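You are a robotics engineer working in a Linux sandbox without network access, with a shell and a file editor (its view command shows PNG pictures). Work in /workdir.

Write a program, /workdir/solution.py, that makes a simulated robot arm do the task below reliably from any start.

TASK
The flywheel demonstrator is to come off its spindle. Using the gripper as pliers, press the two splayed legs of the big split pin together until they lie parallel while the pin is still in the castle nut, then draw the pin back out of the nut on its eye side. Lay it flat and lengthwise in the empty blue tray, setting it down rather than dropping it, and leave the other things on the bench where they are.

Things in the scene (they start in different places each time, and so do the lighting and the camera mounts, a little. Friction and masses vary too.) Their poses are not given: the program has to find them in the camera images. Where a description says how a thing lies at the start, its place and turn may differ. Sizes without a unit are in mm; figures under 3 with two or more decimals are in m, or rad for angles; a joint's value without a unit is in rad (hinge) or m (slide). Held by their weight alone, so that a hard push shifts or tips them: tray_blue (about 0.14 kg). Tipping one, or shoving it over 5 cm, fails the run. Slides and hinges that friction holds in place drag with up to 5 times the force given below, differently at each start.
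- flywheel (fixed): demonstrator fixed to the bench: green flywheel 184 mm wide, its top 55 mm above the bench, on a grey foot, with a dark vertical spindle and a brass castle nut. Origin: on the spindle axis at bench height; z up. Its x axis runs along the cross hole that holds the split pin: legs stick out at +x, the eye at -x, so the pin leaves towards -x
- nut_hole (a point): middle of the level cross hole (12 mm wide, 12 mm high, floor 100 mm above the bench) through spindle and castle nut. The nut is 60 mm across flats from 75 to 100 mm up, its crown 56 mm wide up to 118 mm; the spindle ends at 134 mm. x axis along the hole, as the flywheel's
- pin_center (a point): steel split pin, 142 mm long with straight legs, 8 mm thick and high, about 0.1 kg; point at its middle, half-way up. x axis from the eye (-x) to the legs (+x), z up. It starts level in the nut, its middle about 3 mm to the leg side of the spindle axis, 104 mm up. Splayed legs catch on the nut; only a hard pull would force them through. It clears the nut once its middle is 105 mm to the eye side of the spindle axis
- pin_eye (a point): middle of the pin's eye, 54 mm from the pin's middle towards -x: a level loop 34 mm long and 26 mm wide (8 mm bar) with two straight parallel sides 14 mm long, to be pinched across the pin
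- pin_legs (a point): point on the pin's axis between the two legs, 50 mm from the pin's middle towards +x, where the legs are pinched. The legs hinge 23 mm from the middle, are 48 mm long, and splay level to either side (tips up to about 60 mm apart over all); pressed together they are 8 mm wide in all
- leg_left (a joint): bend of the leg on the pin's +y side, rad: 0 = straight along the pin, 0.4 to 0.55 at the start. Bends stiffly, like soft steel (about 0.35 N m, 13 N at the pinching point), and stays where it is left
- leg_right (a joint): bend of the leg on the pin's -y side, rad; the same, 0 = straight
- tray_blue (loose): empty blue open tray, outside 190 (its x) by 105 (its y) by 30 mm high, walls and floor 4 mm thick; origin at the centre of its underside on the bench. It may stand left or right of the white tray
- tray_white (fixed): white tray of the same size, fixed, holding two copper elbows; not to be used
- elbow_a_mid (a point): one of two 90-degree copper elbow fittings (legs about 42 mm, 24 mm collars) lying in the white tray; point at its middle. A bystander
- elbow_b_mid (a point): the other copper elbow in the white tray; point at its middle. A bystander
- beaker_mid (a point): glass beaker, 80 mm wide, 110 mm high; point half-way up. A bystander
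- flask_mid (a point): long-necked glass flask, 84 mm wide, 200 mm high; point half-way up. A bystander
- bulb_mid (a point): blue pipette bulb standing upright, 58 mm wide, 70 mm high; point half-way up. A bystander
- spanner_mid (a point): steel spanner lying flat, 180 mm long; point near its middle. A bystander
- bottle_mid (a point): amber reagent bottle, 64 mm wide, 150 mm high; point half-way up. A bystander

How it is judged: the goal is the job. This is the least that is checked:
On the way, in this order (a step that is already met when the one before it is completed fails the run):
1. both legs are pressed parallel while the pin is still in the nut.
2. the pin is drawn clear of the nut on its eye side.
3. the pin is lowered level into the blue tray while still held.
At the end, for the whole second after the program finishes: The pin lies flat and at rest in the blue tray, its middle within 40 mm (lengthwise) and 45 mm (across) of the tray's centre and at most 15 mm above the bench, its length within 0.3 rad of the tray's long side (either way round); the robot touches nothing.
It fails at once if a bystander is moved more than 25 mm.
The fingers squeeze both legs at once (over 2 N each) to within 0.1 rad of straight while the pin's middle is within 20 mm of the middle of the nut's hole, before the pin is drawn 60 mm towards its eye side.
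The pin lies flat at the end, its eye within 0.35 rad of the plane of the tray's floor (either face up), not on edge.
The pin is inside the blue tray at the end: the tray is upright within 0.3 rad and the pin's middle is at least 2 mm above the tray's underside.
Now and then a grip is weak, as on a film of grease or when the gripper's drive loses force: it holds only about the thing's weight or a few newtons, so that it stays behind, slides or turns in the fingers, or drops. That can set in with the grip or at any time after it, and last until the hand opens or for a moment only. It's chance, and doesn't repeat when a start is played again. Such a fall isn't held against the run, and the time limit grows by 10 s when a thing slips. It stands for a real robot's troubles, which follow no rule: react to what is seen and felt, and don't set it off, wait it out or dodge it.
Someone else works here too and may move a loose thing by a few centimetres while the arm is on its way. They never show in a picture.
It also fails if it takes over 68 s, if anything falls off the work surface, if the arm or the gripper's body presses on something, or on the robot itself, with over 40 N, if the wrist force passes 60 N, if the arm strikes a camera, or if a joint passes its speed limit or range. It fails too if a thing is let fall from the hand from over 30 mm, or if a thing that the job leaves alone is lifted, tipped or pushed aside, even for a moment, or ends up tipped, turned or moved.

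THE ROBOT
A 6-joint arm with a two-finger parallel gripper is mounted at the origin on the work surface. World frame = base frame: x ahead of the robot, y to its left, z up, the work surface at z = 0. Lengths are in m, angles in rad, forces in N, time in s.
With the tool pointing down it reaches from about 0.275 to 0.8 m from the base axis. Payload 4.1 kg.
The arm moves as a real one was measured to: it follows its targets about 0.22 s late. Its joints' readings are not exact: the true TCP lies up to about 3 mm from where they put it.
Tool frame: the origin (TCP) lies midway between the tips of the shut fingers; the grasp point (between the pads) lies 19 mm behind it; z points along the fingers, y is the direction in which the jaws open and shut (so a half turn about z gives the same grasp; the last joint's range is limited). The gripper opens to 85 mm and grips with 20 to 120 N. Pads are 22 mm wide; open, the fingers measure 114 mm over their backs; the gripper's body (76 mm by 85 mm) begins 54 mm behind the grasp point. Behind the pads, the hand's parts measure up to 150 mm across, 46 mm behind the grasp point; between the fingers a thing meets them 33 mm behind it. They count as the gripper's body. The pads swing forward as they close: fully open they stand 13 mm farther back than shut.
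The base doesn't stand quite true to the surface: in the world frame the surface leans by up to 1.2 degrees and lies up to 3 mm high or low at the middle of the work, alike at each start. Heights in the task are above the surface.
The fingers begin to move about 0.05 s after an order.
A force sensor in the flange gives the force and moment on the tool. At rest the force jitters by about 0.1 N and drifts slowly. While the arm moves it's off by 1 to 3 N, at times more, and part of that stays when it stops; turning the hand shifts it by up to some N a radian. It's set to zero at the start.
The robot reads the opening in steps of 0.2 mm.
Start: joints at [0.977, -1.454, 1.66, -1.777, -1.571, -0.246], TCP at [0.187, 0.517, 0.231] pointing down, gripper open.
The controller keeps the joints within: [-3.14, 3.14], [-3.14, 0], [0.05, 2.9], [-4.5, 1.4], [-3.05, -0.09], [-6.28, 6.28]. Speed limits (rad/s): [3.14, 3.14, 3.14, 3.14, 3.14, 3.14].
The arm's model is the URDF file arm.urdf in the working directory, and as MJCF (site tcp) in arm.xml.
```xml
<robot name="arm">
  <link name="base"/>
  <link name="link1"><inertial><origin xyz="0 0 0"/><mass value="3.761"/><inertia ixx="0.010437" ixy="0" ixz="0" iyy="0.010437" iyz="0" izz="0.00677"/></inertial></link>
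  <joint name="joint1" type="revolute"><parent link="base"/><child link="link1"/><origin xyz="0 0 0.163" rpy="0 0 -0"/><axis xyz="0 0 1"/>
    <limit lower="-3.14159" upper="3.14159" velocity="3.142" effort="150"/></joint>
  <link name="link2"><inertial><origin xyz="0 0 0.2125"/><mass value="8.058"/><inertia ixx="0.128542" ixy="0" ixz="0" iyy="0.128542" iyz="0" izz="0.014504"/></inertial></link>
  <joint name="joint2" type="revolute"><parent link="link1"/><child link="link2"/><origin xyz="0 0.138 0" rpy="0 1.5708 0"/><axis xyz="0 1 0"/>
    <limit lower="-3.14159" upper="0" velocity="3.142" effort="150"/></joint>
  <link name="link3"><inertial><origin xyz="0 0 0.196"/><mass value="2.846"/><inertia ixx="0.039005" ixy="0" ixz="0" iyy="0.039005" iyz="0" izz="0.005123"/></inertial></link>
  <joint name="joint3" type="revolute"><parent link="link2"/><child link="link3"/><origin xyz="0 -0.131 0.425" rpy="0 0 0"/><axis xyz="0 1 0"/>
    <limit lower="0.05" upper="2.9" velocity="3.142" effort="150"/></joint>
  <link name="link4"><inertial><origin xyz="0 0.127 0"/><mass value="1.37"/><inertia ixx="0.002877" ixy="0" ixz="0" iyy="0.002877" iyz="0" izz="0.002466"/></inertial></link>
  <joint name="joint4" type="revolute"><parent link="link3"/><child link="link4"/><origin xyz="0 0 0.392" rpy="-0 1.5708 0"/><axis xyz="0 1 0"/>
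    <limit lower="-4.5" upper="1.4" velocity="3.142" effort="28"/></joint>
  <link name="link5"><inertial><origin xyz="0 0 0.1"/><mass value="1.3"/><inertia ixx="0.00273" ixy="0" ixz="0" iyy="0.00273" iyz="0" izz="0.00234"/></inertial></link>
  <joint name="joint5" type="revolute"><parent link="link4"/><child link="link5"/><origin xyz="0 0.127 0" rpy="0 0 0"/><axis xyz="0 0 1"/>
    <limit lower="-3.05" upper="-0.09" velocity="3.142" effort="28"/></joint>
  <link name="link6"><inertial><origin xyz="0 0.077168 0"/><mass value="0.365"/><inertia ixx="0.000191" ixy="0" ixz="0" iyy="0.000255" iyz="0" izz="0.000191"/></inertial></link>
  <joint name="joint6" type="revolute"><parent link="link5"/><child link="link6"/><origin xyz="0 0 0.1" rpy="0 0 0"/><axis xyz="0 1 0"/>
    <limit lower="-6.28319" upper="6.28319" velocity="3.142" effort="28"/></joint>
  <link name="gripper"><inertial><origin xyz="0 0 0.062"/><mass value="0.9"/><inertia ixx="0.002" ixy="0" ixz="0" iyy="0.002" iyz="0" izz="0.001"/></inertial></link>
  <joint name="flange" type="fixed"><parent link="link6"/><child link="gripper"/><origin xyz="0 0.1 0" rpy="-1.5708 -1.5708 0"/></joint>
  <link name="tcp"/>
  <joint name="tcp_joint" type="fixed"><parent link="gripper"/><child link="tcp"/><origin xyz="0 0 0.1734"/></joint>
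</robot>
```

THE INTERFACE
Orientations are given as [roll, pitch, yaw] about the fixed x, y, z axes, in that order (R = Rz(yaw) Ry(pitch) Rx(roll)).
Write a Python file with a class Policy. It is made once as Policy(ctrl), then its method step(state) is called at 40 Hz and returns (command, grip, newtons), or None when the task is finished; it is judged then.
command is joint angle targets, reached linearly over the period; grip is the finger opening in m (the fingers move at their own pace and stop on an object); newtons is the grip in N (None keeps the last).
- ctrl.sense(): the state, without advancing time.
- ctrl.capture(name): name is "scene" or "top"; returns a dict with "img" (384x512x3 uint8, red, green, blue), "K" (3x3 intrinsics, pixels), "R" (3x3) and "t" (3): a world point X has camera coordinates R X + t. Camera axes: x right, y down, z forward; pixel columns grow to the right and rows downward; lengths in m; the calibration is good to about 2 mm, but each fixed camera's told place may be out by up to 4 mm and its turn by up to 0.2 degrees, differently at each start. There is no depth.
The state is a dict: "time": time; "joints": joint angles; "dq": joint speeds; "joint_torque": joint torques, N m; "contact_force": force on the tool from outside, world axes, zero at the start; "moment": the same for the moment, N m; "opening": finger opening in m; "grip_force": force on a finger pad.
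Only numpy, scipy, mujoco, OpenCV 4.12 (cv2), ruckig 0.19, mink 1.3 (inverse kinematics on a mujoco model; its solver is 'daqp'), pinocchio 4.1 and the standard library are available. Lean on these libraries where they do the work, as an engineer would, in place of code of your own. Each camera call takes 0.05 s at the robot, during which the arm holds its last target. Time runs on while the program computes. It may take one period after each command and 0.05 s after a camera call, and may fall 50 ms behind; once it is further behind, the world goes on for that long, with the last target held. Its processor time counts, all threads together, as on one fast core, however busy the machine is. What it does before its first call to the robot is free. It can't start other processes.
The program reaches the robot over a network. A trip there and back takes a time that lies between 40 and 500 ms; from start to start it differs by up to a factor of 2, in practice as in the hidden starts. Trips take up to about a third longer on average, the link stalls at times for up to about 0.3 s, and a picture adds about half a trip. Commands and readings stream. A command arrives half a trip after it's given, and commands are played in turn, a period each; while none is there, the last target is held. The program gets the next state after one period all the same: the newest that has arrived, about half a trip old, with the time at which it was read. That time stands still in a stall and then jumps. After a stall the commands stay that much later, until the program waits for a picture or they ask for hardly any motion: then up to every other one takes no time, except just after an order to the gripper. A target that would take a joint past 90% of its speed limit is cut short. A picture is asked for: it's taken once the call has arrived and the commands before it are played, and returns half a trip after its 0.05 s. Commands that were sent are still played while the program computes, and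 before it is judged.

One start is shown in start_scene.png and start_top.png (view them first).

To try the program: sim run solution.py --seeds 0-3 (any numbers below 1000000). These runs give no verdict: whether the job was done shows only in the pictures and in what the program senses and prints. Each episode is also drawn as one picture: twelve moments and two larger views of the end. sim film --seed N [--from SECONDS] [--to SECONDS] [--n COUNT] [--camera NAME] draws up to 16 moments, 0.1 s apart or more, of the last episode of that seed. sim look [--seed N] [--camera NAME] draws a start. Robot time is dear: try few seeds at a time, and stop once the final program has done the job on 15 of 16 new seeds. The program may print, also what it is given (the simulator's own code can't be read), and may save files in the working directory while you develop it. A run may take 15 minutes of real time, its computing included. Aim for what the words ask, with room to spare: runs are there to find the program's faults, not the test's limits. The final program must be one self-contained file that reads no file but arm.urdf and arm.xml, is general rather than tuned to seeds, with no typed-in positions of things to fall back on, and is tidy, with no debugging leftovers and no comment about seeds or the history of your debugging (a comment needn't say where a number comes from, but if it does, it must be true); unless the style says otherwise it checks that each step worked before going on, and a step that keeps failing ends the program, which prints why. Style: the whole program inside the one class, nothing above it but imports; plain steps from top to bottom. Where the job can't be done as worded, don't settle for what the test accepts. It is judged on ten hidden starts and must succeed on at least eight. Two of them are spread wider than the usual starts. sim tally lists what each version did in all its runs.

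View /workdir/start_scene.png

View /workdir/start_top.png

```bash
cd /workdir; ls -la; cat arm.xml; sim --help; sim run --help; nproc
```

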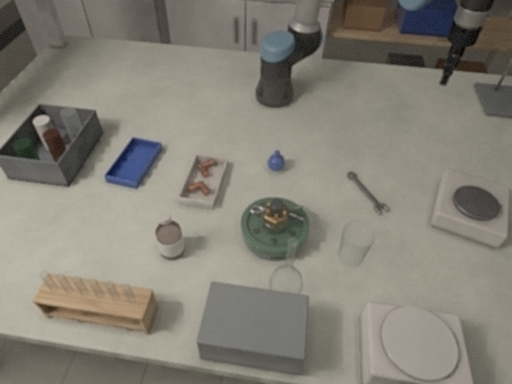

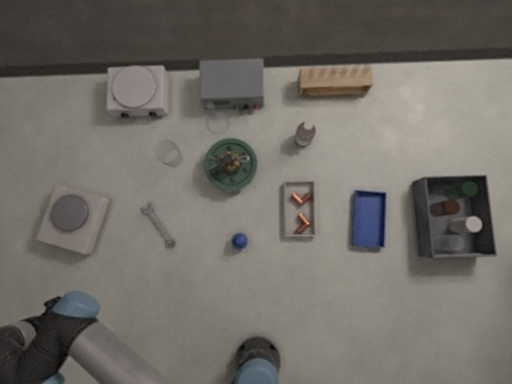

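```text
total 484
drwxr-xr-x  3 agent agent   4096 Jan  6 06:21 .
drwxr-xr-x 23 root  root    4096 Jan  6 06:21 ..
-rw-r--r--  1 agent agent   2853 Jan  1  1970 arm.urdf
-rw-r--r--  1 agent agent   1908 Jan  1  1970 arm.xml
drwxr-xr-x  2 agent agent   4096 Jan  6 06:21 pics
-rw-r--r--  1 agent agent 244618 Jan  1  1970 start_scene.png
-rw-r--r--  1 agent agent 226689 Jan  1  1970 start_top.png
<mujoco model="arm">
  <compiler angle="radian" eulerseq="XYZ"/>
  <worldbody>
    <body name="link1" pos="0 0 0.163" euler="0 0 -0">
      <joint name="joint1" axis="0 0 1" range="-3.14159 3.14159" armature="2.92"/>
      <inertial pos="0 0 0" mass="3.761" fullinertia="0.010437 0.010437 0.00677 0 0 0"/>
      <body name="link2" pos="0 0.138 0" euler="0 1.5708 0">
        <joint name="joint2" axis="0 1 0" range="-3.14159 0" armature="2.92"/>
        <inertial pos="0 0 0.2125" mass="8.058" fullinertia="0.128542 0.128542 0.014504 0 0 0"/>
        <body name="link3" pos="0 -0.131 0.425" euler="0 0 0">
          <joint name="joint3" axis="0 1 0" range="0.05 2.9" armature="2.59"/>
          <inertial pos="0 0 0.196" mass="2.846" fullinertia="0.039005 0.039005 0.005123 0 0 0"/>
          <body name="link4" pos="0 0 0.392" euler="-0 1.5708 0">
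            <joint name="joint4" axis="0 1 0" range="-4.5 1.4" armature="0.302"/>
            <inertial pos="0 0.127 0" mass="1.37" fullinertia="0.002877 0.002877 0.002466 0 0 0"/>
            <body name="link5" pos="0 0.127 0" euler="0 0 0">
              <joint name="joint5" axis="0 0 1" range="-3.05 -0.09" armature="0.297"/>
              <inertial pos="0 0 0.1" mass="1.3" fullinertia="0.00273 0.00273 0.00234 0 0 0"/>
              <body name="link6" pos="0 0 0.1" euler="0 0 0">
                <joint name="joint6" axis="0 1 0" range="-6.28319 6.28319" armature="0.292"/>
                <inertial pos="0 0.077168 0" mass="0.365" fullinertia="0.000191 0.000255 0.000191 0 0 0"/>
                <body name="gripper" pos="0 0.1 0" euler="-1.5708 -1.5708 0">
                  <inertial pos="0 0 0.062" mass="0.9" diaginertia="0.002 0.002 0.001"/>
                  <site name="tcp" pos="0 0 0.1734"/>
                </body>
              </body>
            </body>
          </body>
        </body>
      </body>
    </body>
  </worldbody>
</mujoco>usage: sim [-h] {run,look,film,tally} ...

positional arguments:
  {run,look,film,tally}

options:
  -h, --help            show this help message and exit
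usage: sim run [-h] [--seeds SEEDS] [--film] program

positional arguments:
  program

options:
  -h, --help     show this help message and exit
  --seeds SEEDS
  --film
4
```

```bash
cd /workdir; sim look --help; sim film --help; sim look --seed 1; sim look --seed 2 --camera top; ls -la pics; sim tally; python3 -c "
import cv2
a=cv2.imread('start_scene.png');b=cv2.imread('start_top.png');print(a.shape)
x=cv2.resize(a[180:270,230:320],None,fx=8,fy=8,interpolation=cv2.INTER_CUBIC);y=cv2.resize(b[120:210,185:275],None,fx=8,fy=8,interpolation=cv2.INTER_CUBIC)
cv2.imwrite('/tmp/z.png',cv2.hconcat([x,y]))"
```

View /tmp/z.png

```text
usage: sim look [-h] [--seed SEED] [--camera CAMERA]

options:
  -h, --help       show this help message and exit
  --seed SEED
  --camera CAMERA
usage: sim film [-h] [--seed SEED] [--from START] [--to STOP] [--n N]
                [--camera CAMERA]

options:
  -h, --help       show this help message and exit
  --seed SEED
  --from START
  --to STOP
  --n N
  --camera CAMERA
picture: /workdir/pics/look_1.png
picture: /workdir/pics/look_2.png
total 476
drwxr-xr-x 2 agent agent   4096 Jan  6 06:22 .
drwxr-xr-x 3 agent agent   4096 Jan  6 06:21 ..
-rw-r--r-- 1 agent agent 244703 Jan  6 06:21 look_1.png
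-rw-r--r-- 1 agent agent 229532 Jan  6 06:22 look_2.png
no runs yet
(384, 512, 3)
```

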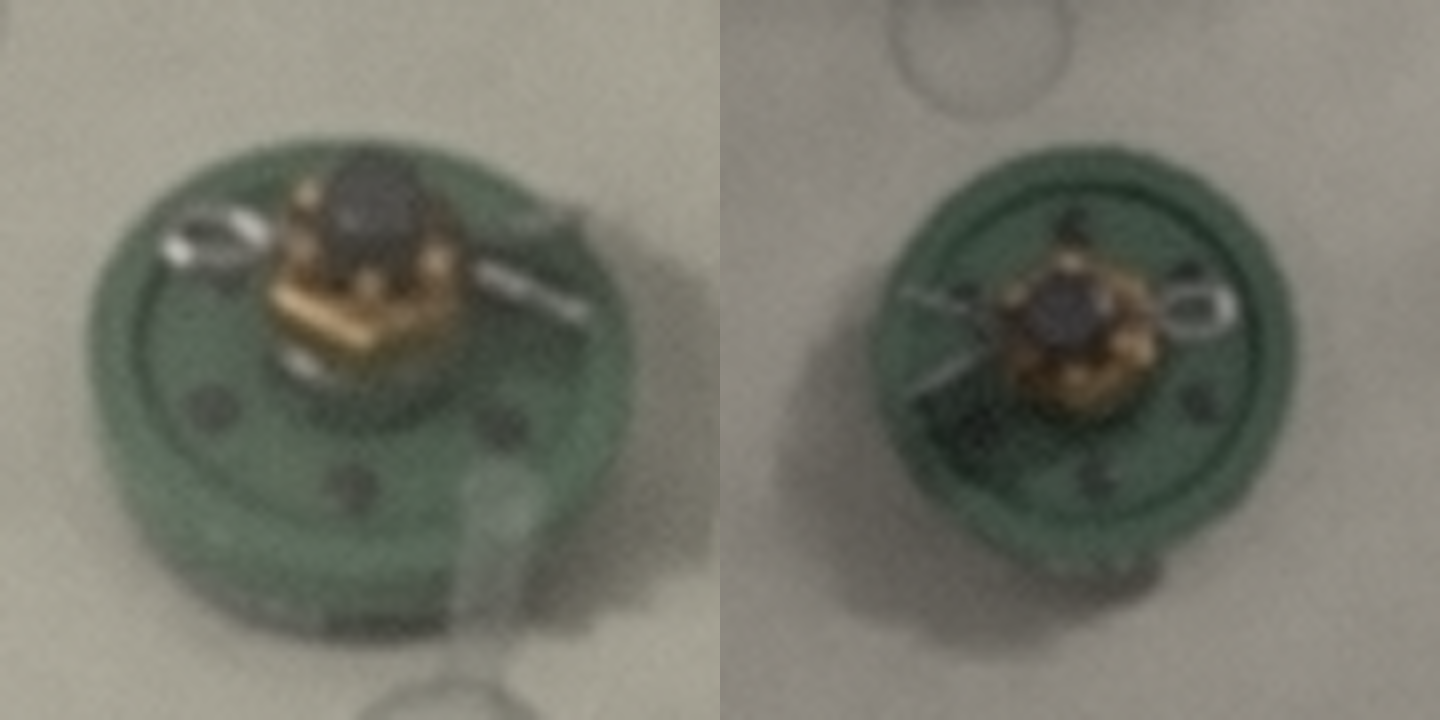

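```bash
cd /workdir; mkdir -p data; cat > cap.py <<'E'
import numpy as np, pickle, glob
class Policy:
    def __init__(s, ctrl):
        s.c=ctrl
    def step(s, st):
        out={'st':st,'top':[],'scene':[]}
        for i in range(2):
            for n in('top','scene'):
                out[n].append(s.c.capture(n)); print(n,s.c.sense()['time'])
        k=len(glob.glob('/workdir/data/cap*.pkl'))
        import os,time
        k=int(abs(out['top'][0]['t'].sum())*1e6)
        pickle.dump(out,open(f'/workdir/data/cap{k}.pkl','wb'))
        print('ID',k)
        return None
E
sim run cap.py --seeds 0-11; ls data
```

```text
seed 0: ran (2.39 s)
  peaks (forces smoothed over 0.04 s; joint_speed as a share of its limit): {'wrist_N': 0.03, 'joint_speed': 0.0}
  printed:
    top 0.1917
    scene 0.475
    top 0.7583
    scene 1.0167
    ID 1697946
seed 1: ran (2.37 s)
  peaks (forces smoothed over 0.04 s; joint_speed as a share of its limit): {'wrist_N': 0.03, 'joint_speed': 0.0}
  printed:
    top 0.2
    scene 0.4583
    top 0.725
    scene 0.9917
    ID 1737199
seed 2: ran (2.22 s)
  peaks (forces smoothed over 0.04 s; joint_speed as a share of its limit): {'wrist_N': 0.03, 'joint_speed': 0.0}
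  printed:
    top 0.1667
    scene 0.4
    top 0.625
    scene 0.8583
    ID 1711386
seed 3: ran (2.44 s)
  peaks (forces smoothed over 0.04 s; joint_speed as a share of its limit): {'wrist_N': 0.03, 'joint_speed': 0.0}
  printed:
    top 0.2083
    scene 0.5
    top 0.7833
    scene 1.0583
    ID 1731409
seed 4: ran (2.43 s)
  peaks (forces smoothed over 0.04 s; joint_speed as a share of its limit): {'wrist_N': 0.03, 'joint_speed': 0.0}
  printed:
    top 0.2167
    scene 0.4917
    top 0.775
    scene 1.05
    ID 1731550
seed 5: ran (2.52 s)
  peaks (forces smoothed over 0.04 s; joint_speed as a share of its limit): {'wrist_N': 0.03, 'joint_speed': 0.0}
  printed:
    top 0.2167
    scene 0.525
    top 0.825
    scene 1.1333
    ID 1713555
seed 6: ran (2.13 s)
  peaks (forces smoothed over 0.04 s; joint_speed as a share of its limit): {'wrist_N': 0.03, 'joint_speed': 0.0}
  printed:
    top 0.1583
    scene 0.3583
    top 0.5667
    scene 0.7667
    ID 1711594
seed 7: ran (2.66 s)
  peaks (forces smoothed over 0.04 s; joint_speed as a share of its limit): {'wrist_N': 0.03, 'joint_speed': 0.0}
  printed:
    top 0.25
    scene 0.5833
    top 0.925
    scene 1.2583
    ID 1701471
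seed 8: ran (2.33 s, 0.06 s of it while the program computed)
  peaks (forces smoothed over 0.04 s; joint_speed as a share of its limit): {'wrist_N': 0.03, 'joint_speed': 0.0}
  printed:
    top 0.1917
    scene 0.425
    top 0.6667
    scene 0.9
    ID 1694772
seed 9: ran (2.25 s)
  peaks (forces smoothed over 0.04 s; joint_speed as a share of its limit): {'wrist_N': 0.03, 'joint_speed': 0.0}
  printed:
    top 0.175
    scene 0.4167
    top 0.65
    scene 0.8917
    ID 1745456
seed 10: ran (2.66 s)
  peaks (forces smoothed over 0.04 s; joint_speed as a share of its limit): {'wrist_N': 0.03, 'joint_speed': 0.0}
  printed:
    top 0.25
    scene 0.5917
    top 0.925
    scene 1.2667
    ID 1705729
seed 11: ran (2.27 s)
  peaks (forces smoothed over 0.04 s; joint_speed as a share of its limit): {'wrist_N': 0.03, 'joint_speed': 0.0}
  printed:
    top 0.175
    scene 0.425
    top 0.6583
    scene 0.9083
    ID 1751839
12 run
cap1694772.pkl
cap1697946.pkl
cap1701471.pkl
cap1705729.pkl
cap1711386.pkl
cap1711594.pkl
cap1713555.pkl
cap1731409.pkl
cap1731550.pkl
cap1737199.pkl
cap1745456.pkl
cap1751839.pkl
```

```bash
cd /workdir; i=0; for k in 1697946 1737199 1711386 1731409 1731550 1713555 1711594 1701471 1694772 1745456 1705729 1751839; do mv data/cap$k.pkl data/s$i.pkl; i=$((i+1)); done
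python3 -c "
import pickle,cv2,numpy as np
np.set_printoptions(precision=4,suppress=True)
D=[pickle.load(open(f'data/s{i}.pkl','rb')) for i in range(12)]
print(D[0]['st'])
for n in('top','scene'):
  for d in D[:4]:
    c=d[n][0];print(n,c['K'].ravel(),-c['R'].T@c['t'],c['R'][2], (c['img'].astype(float)-d[n][1]['img']).std())
  ims=[d[n][0]['img'][...,::-1] for d in D]
  cv2.imwrite(f'/tmp/{n}.png',np.vstack([np.hstack(ims[i:i+4]) for i in(0,4,8)]))
"; ls pics
```

View /tmp/top.png

View /tmp/scene.png

```text
{'time': 0.0, 'joints': array([ 0.9769, -1.4535,  1.66  , -1.7773, -1.5708, -0.2461]), 'dq': array([ 0.    , -0.0003, -0.0008, -0.0002, -0.0011,  0.0004]), 'joint_torque': array([  0.1761, -28.3408, -22.6326,  -2.5123,  -0.0064,   0.0034]), 'contact_force': array([0., 0., 0.]), 'moment': array([-0.    , -0.0006,  0.0004]), 'grip_force': 0.0, 'opening': 0.08547}
top [350.6359   0.     256.0968   0.     350.6359 189.3583   0.       0.
   1.    ] [ 0.3976 -0.0361  1.2148] [ 0.1567  0.0078 -0.9876] 2.0520724277715923
top [350.6359   0.     256.0968   0.     350.6359 189.3583   0.       0.
   1.    ] [ 0.3824 -0.0265  1.2375] [ 0.1652  0.0101 -0.9862] 2.1319212411769954
top [350.6359   0.     256.0968   0.     350.6359 189.3583   0.       0.
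   1.    ] [ 0.3921 -0.0087  1.2408] [ 0.1599 -0.0144 -0.987 ] 2.3604536164639693
top [350.6359   0.     256.0968   0.     350.6359 189.3583   0.       0.
   1.    ] [ 0.4053 -0.0256  1.242 ] [ 0.1306  0.0219 -0.9912] 2.1691290659894267
scene [394.4161   0.     249.672    0.     394.4161 187.8136   0.       0.
   1.    ] [1.2806 0.072  0.904 ] [-0.6544 -0.0761 -0.7523] 2.760030705273922
scene [394.4161   0.     249.672    0.     394.4161 187.8136   0.       0.
   1.    ] [1.2827 0.0504 0.8673] [-0.6714 -0.0489 -0.7395] 2.6128328856084866
scene [394.4161   0.     249.672    0.     394.4161 187.8136   0.       0.
   1.    ] [1.3006 0.0767 0.8919] [-0.6593 -0.0944 -0.7459] 2.7479566308669185
scene [394.4161   0.     249.672    0.     394.4161 187.8136   0.       0.
   1.    ] [1.2992 0.0608 0.8929] [-0.6593 -0.0787 -0.7478] 2.45452352559688
look_1.png
look_2.png
```

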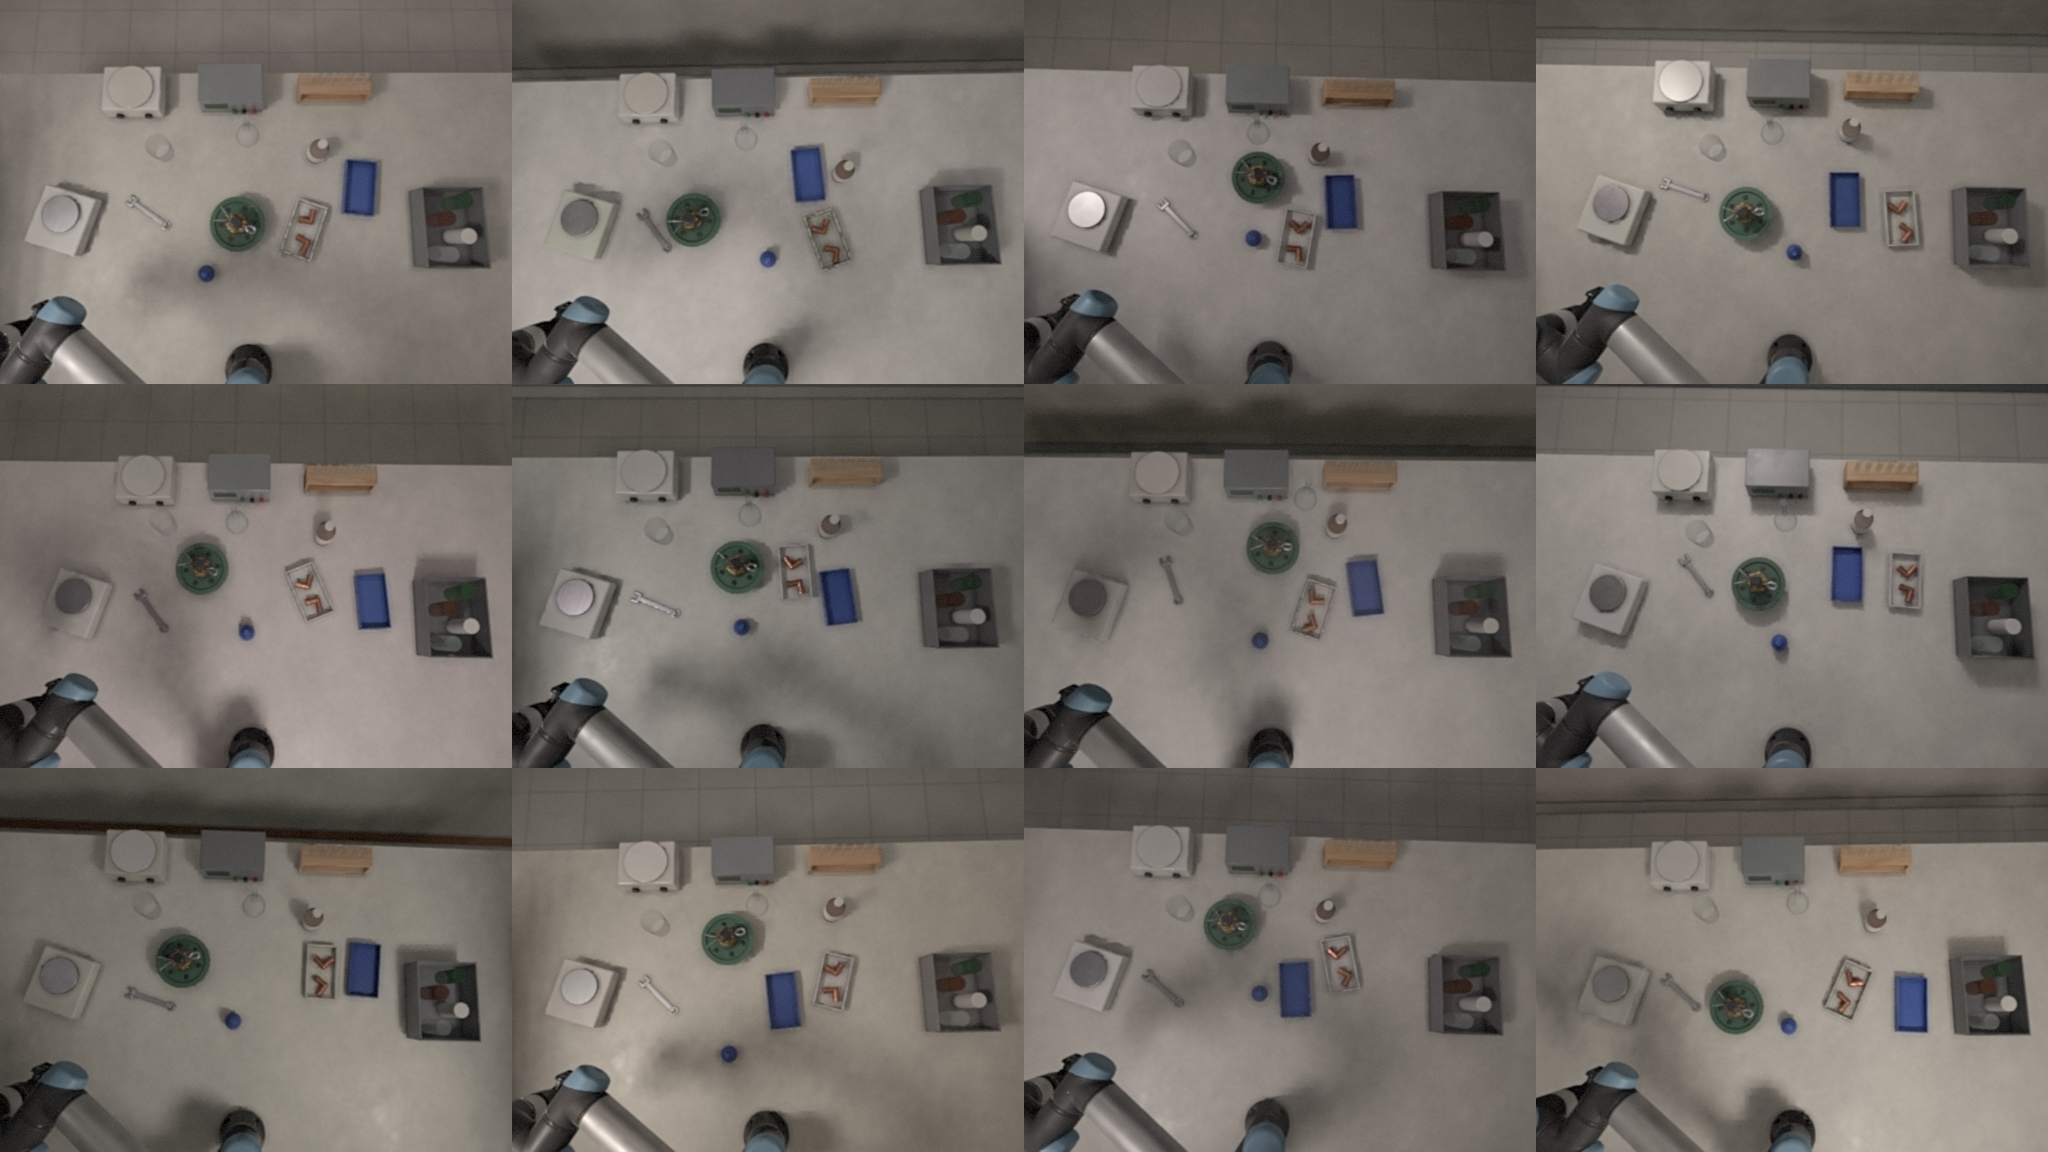

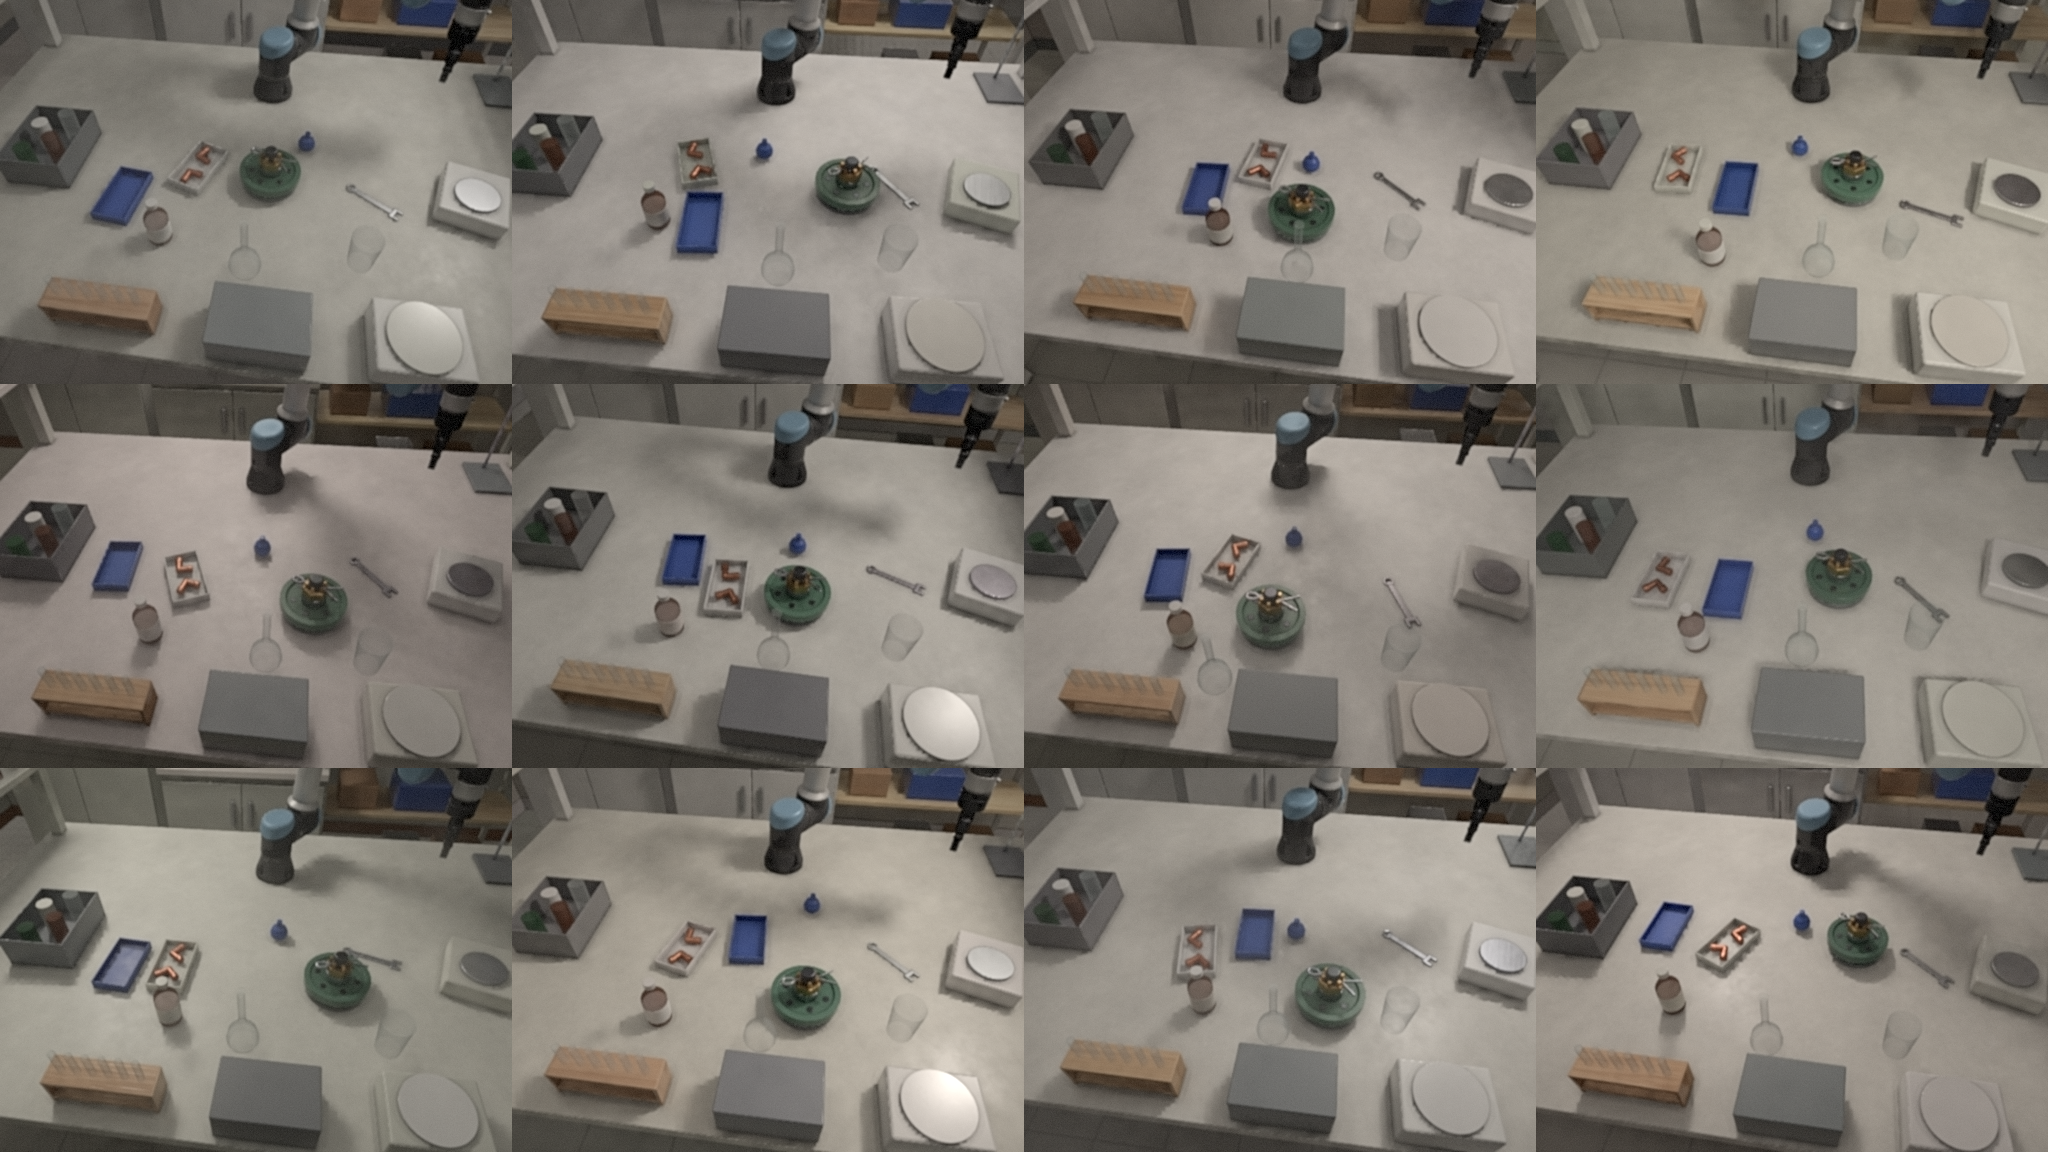

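```bash
cd /workdir; cat > ex.py <<'E'
import pickle,cv2,numpy as np
np.set_printoptions(precision=4,suppress=True)
D=[pickle.load(open(f'data/s{i}.pkl','rb')) for i in range(12)]
def rect(c,img,cx,cy,z,half,res):
    g=np.arange(-half,half+1e-9,res)
    X,Y=np.meshgrid(cx-g,cy-g,indexing='ij')
    P=np.stack([X,Y,0*X+z],-1)@c['R'].T+c['t']; p=P@c['K'].T; p=(p[...,:2]/p[...,2:]).astype(np.float32)
    return cv2.remap(img,p[...,0],p[...,1],cv2.INTER_CUBIC)
def back(c,uv,z):
    d=c['R'].T@np.linalg.solve(c['K'],[*uv,1]);o=-c['R'].T@c['t'];return o+d*(z-o[2])/d[2]
if __name__=='__main__':
  T=[];S=[]
  for d in D:
    c=d['top'][0];im=(c['img'].astype(np.float32)+d['top'][1]['img'])/2
    g=(im[...,1]-np.maximum(im[...,0],im[...,2]))/(im[...,1]+5)
    m=cv2.morphologyEx((g>.1).astype(np.uint8),cv2.MORPH_CLOSE,np.ones((3,3)))
    n,l,st,ce=cv2.connectedComponentsWithStats(m);k=1+st[1:,4].argmax()
    (u,v),r=cv2.minEnclosingCircle(cv2.findNonZero((l==k).astype(np.uint8)))
    p=back(c,(u,v),.05);print(p,r)
    T.append(rect(c,im,p[0],p[1],.104,.11,.0005))
    c=d['scene'][0];im=(c['img'].astype(np.float32)+d['scene'][1]['img'])/2
    S.append(rect(c,im,p[0],p[1],.104,.11,.0005))
  for n,ims in(('top',T),('scene',S)):
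    cv2.imwrite(f'/tmp/{n}.png',np.vstack([np.hstack(ims[i:i+4]) for i in(0,4,8)])[...,::-1]*1.5)
E
python3 ex.py
```

View /tmp/top.png

View /tmp/scene.png

```text
[0.4683 0.0354 0.05  ] 26.655305862426758
[0.4826 0.2422 0.05  ] 26.349939346313477
[0.6262 0.0506 0.05  ] 25.263551712036133
[0.4756 0.1563 0.05  ] 25.89564323425293
[0.6014 0.182  0.05  ] 25.07636070251465
[0.5961 0.0814 0.05  ] 26.277122497558594
[ 0.6751 -0.0013  0.05  ] 24.855998992919922
[0.5378 0.111  0.05  ] 25.629459381103516
[0.5629 0.2173 0.05  ] 26.50217056274414
[0.6587 0.119  0.05  ] 25.275922775268555
[0.6726 0.1473 0.05  ] 24.901460647583008
[0.4131 0.1869 0.05  ] 26.386648178100586
[ WARN:0@2.341] global loadsave.cpp:1063 imwrite_ Unsupported depth image for selected encoder is fallbacked to CV_8U.
```

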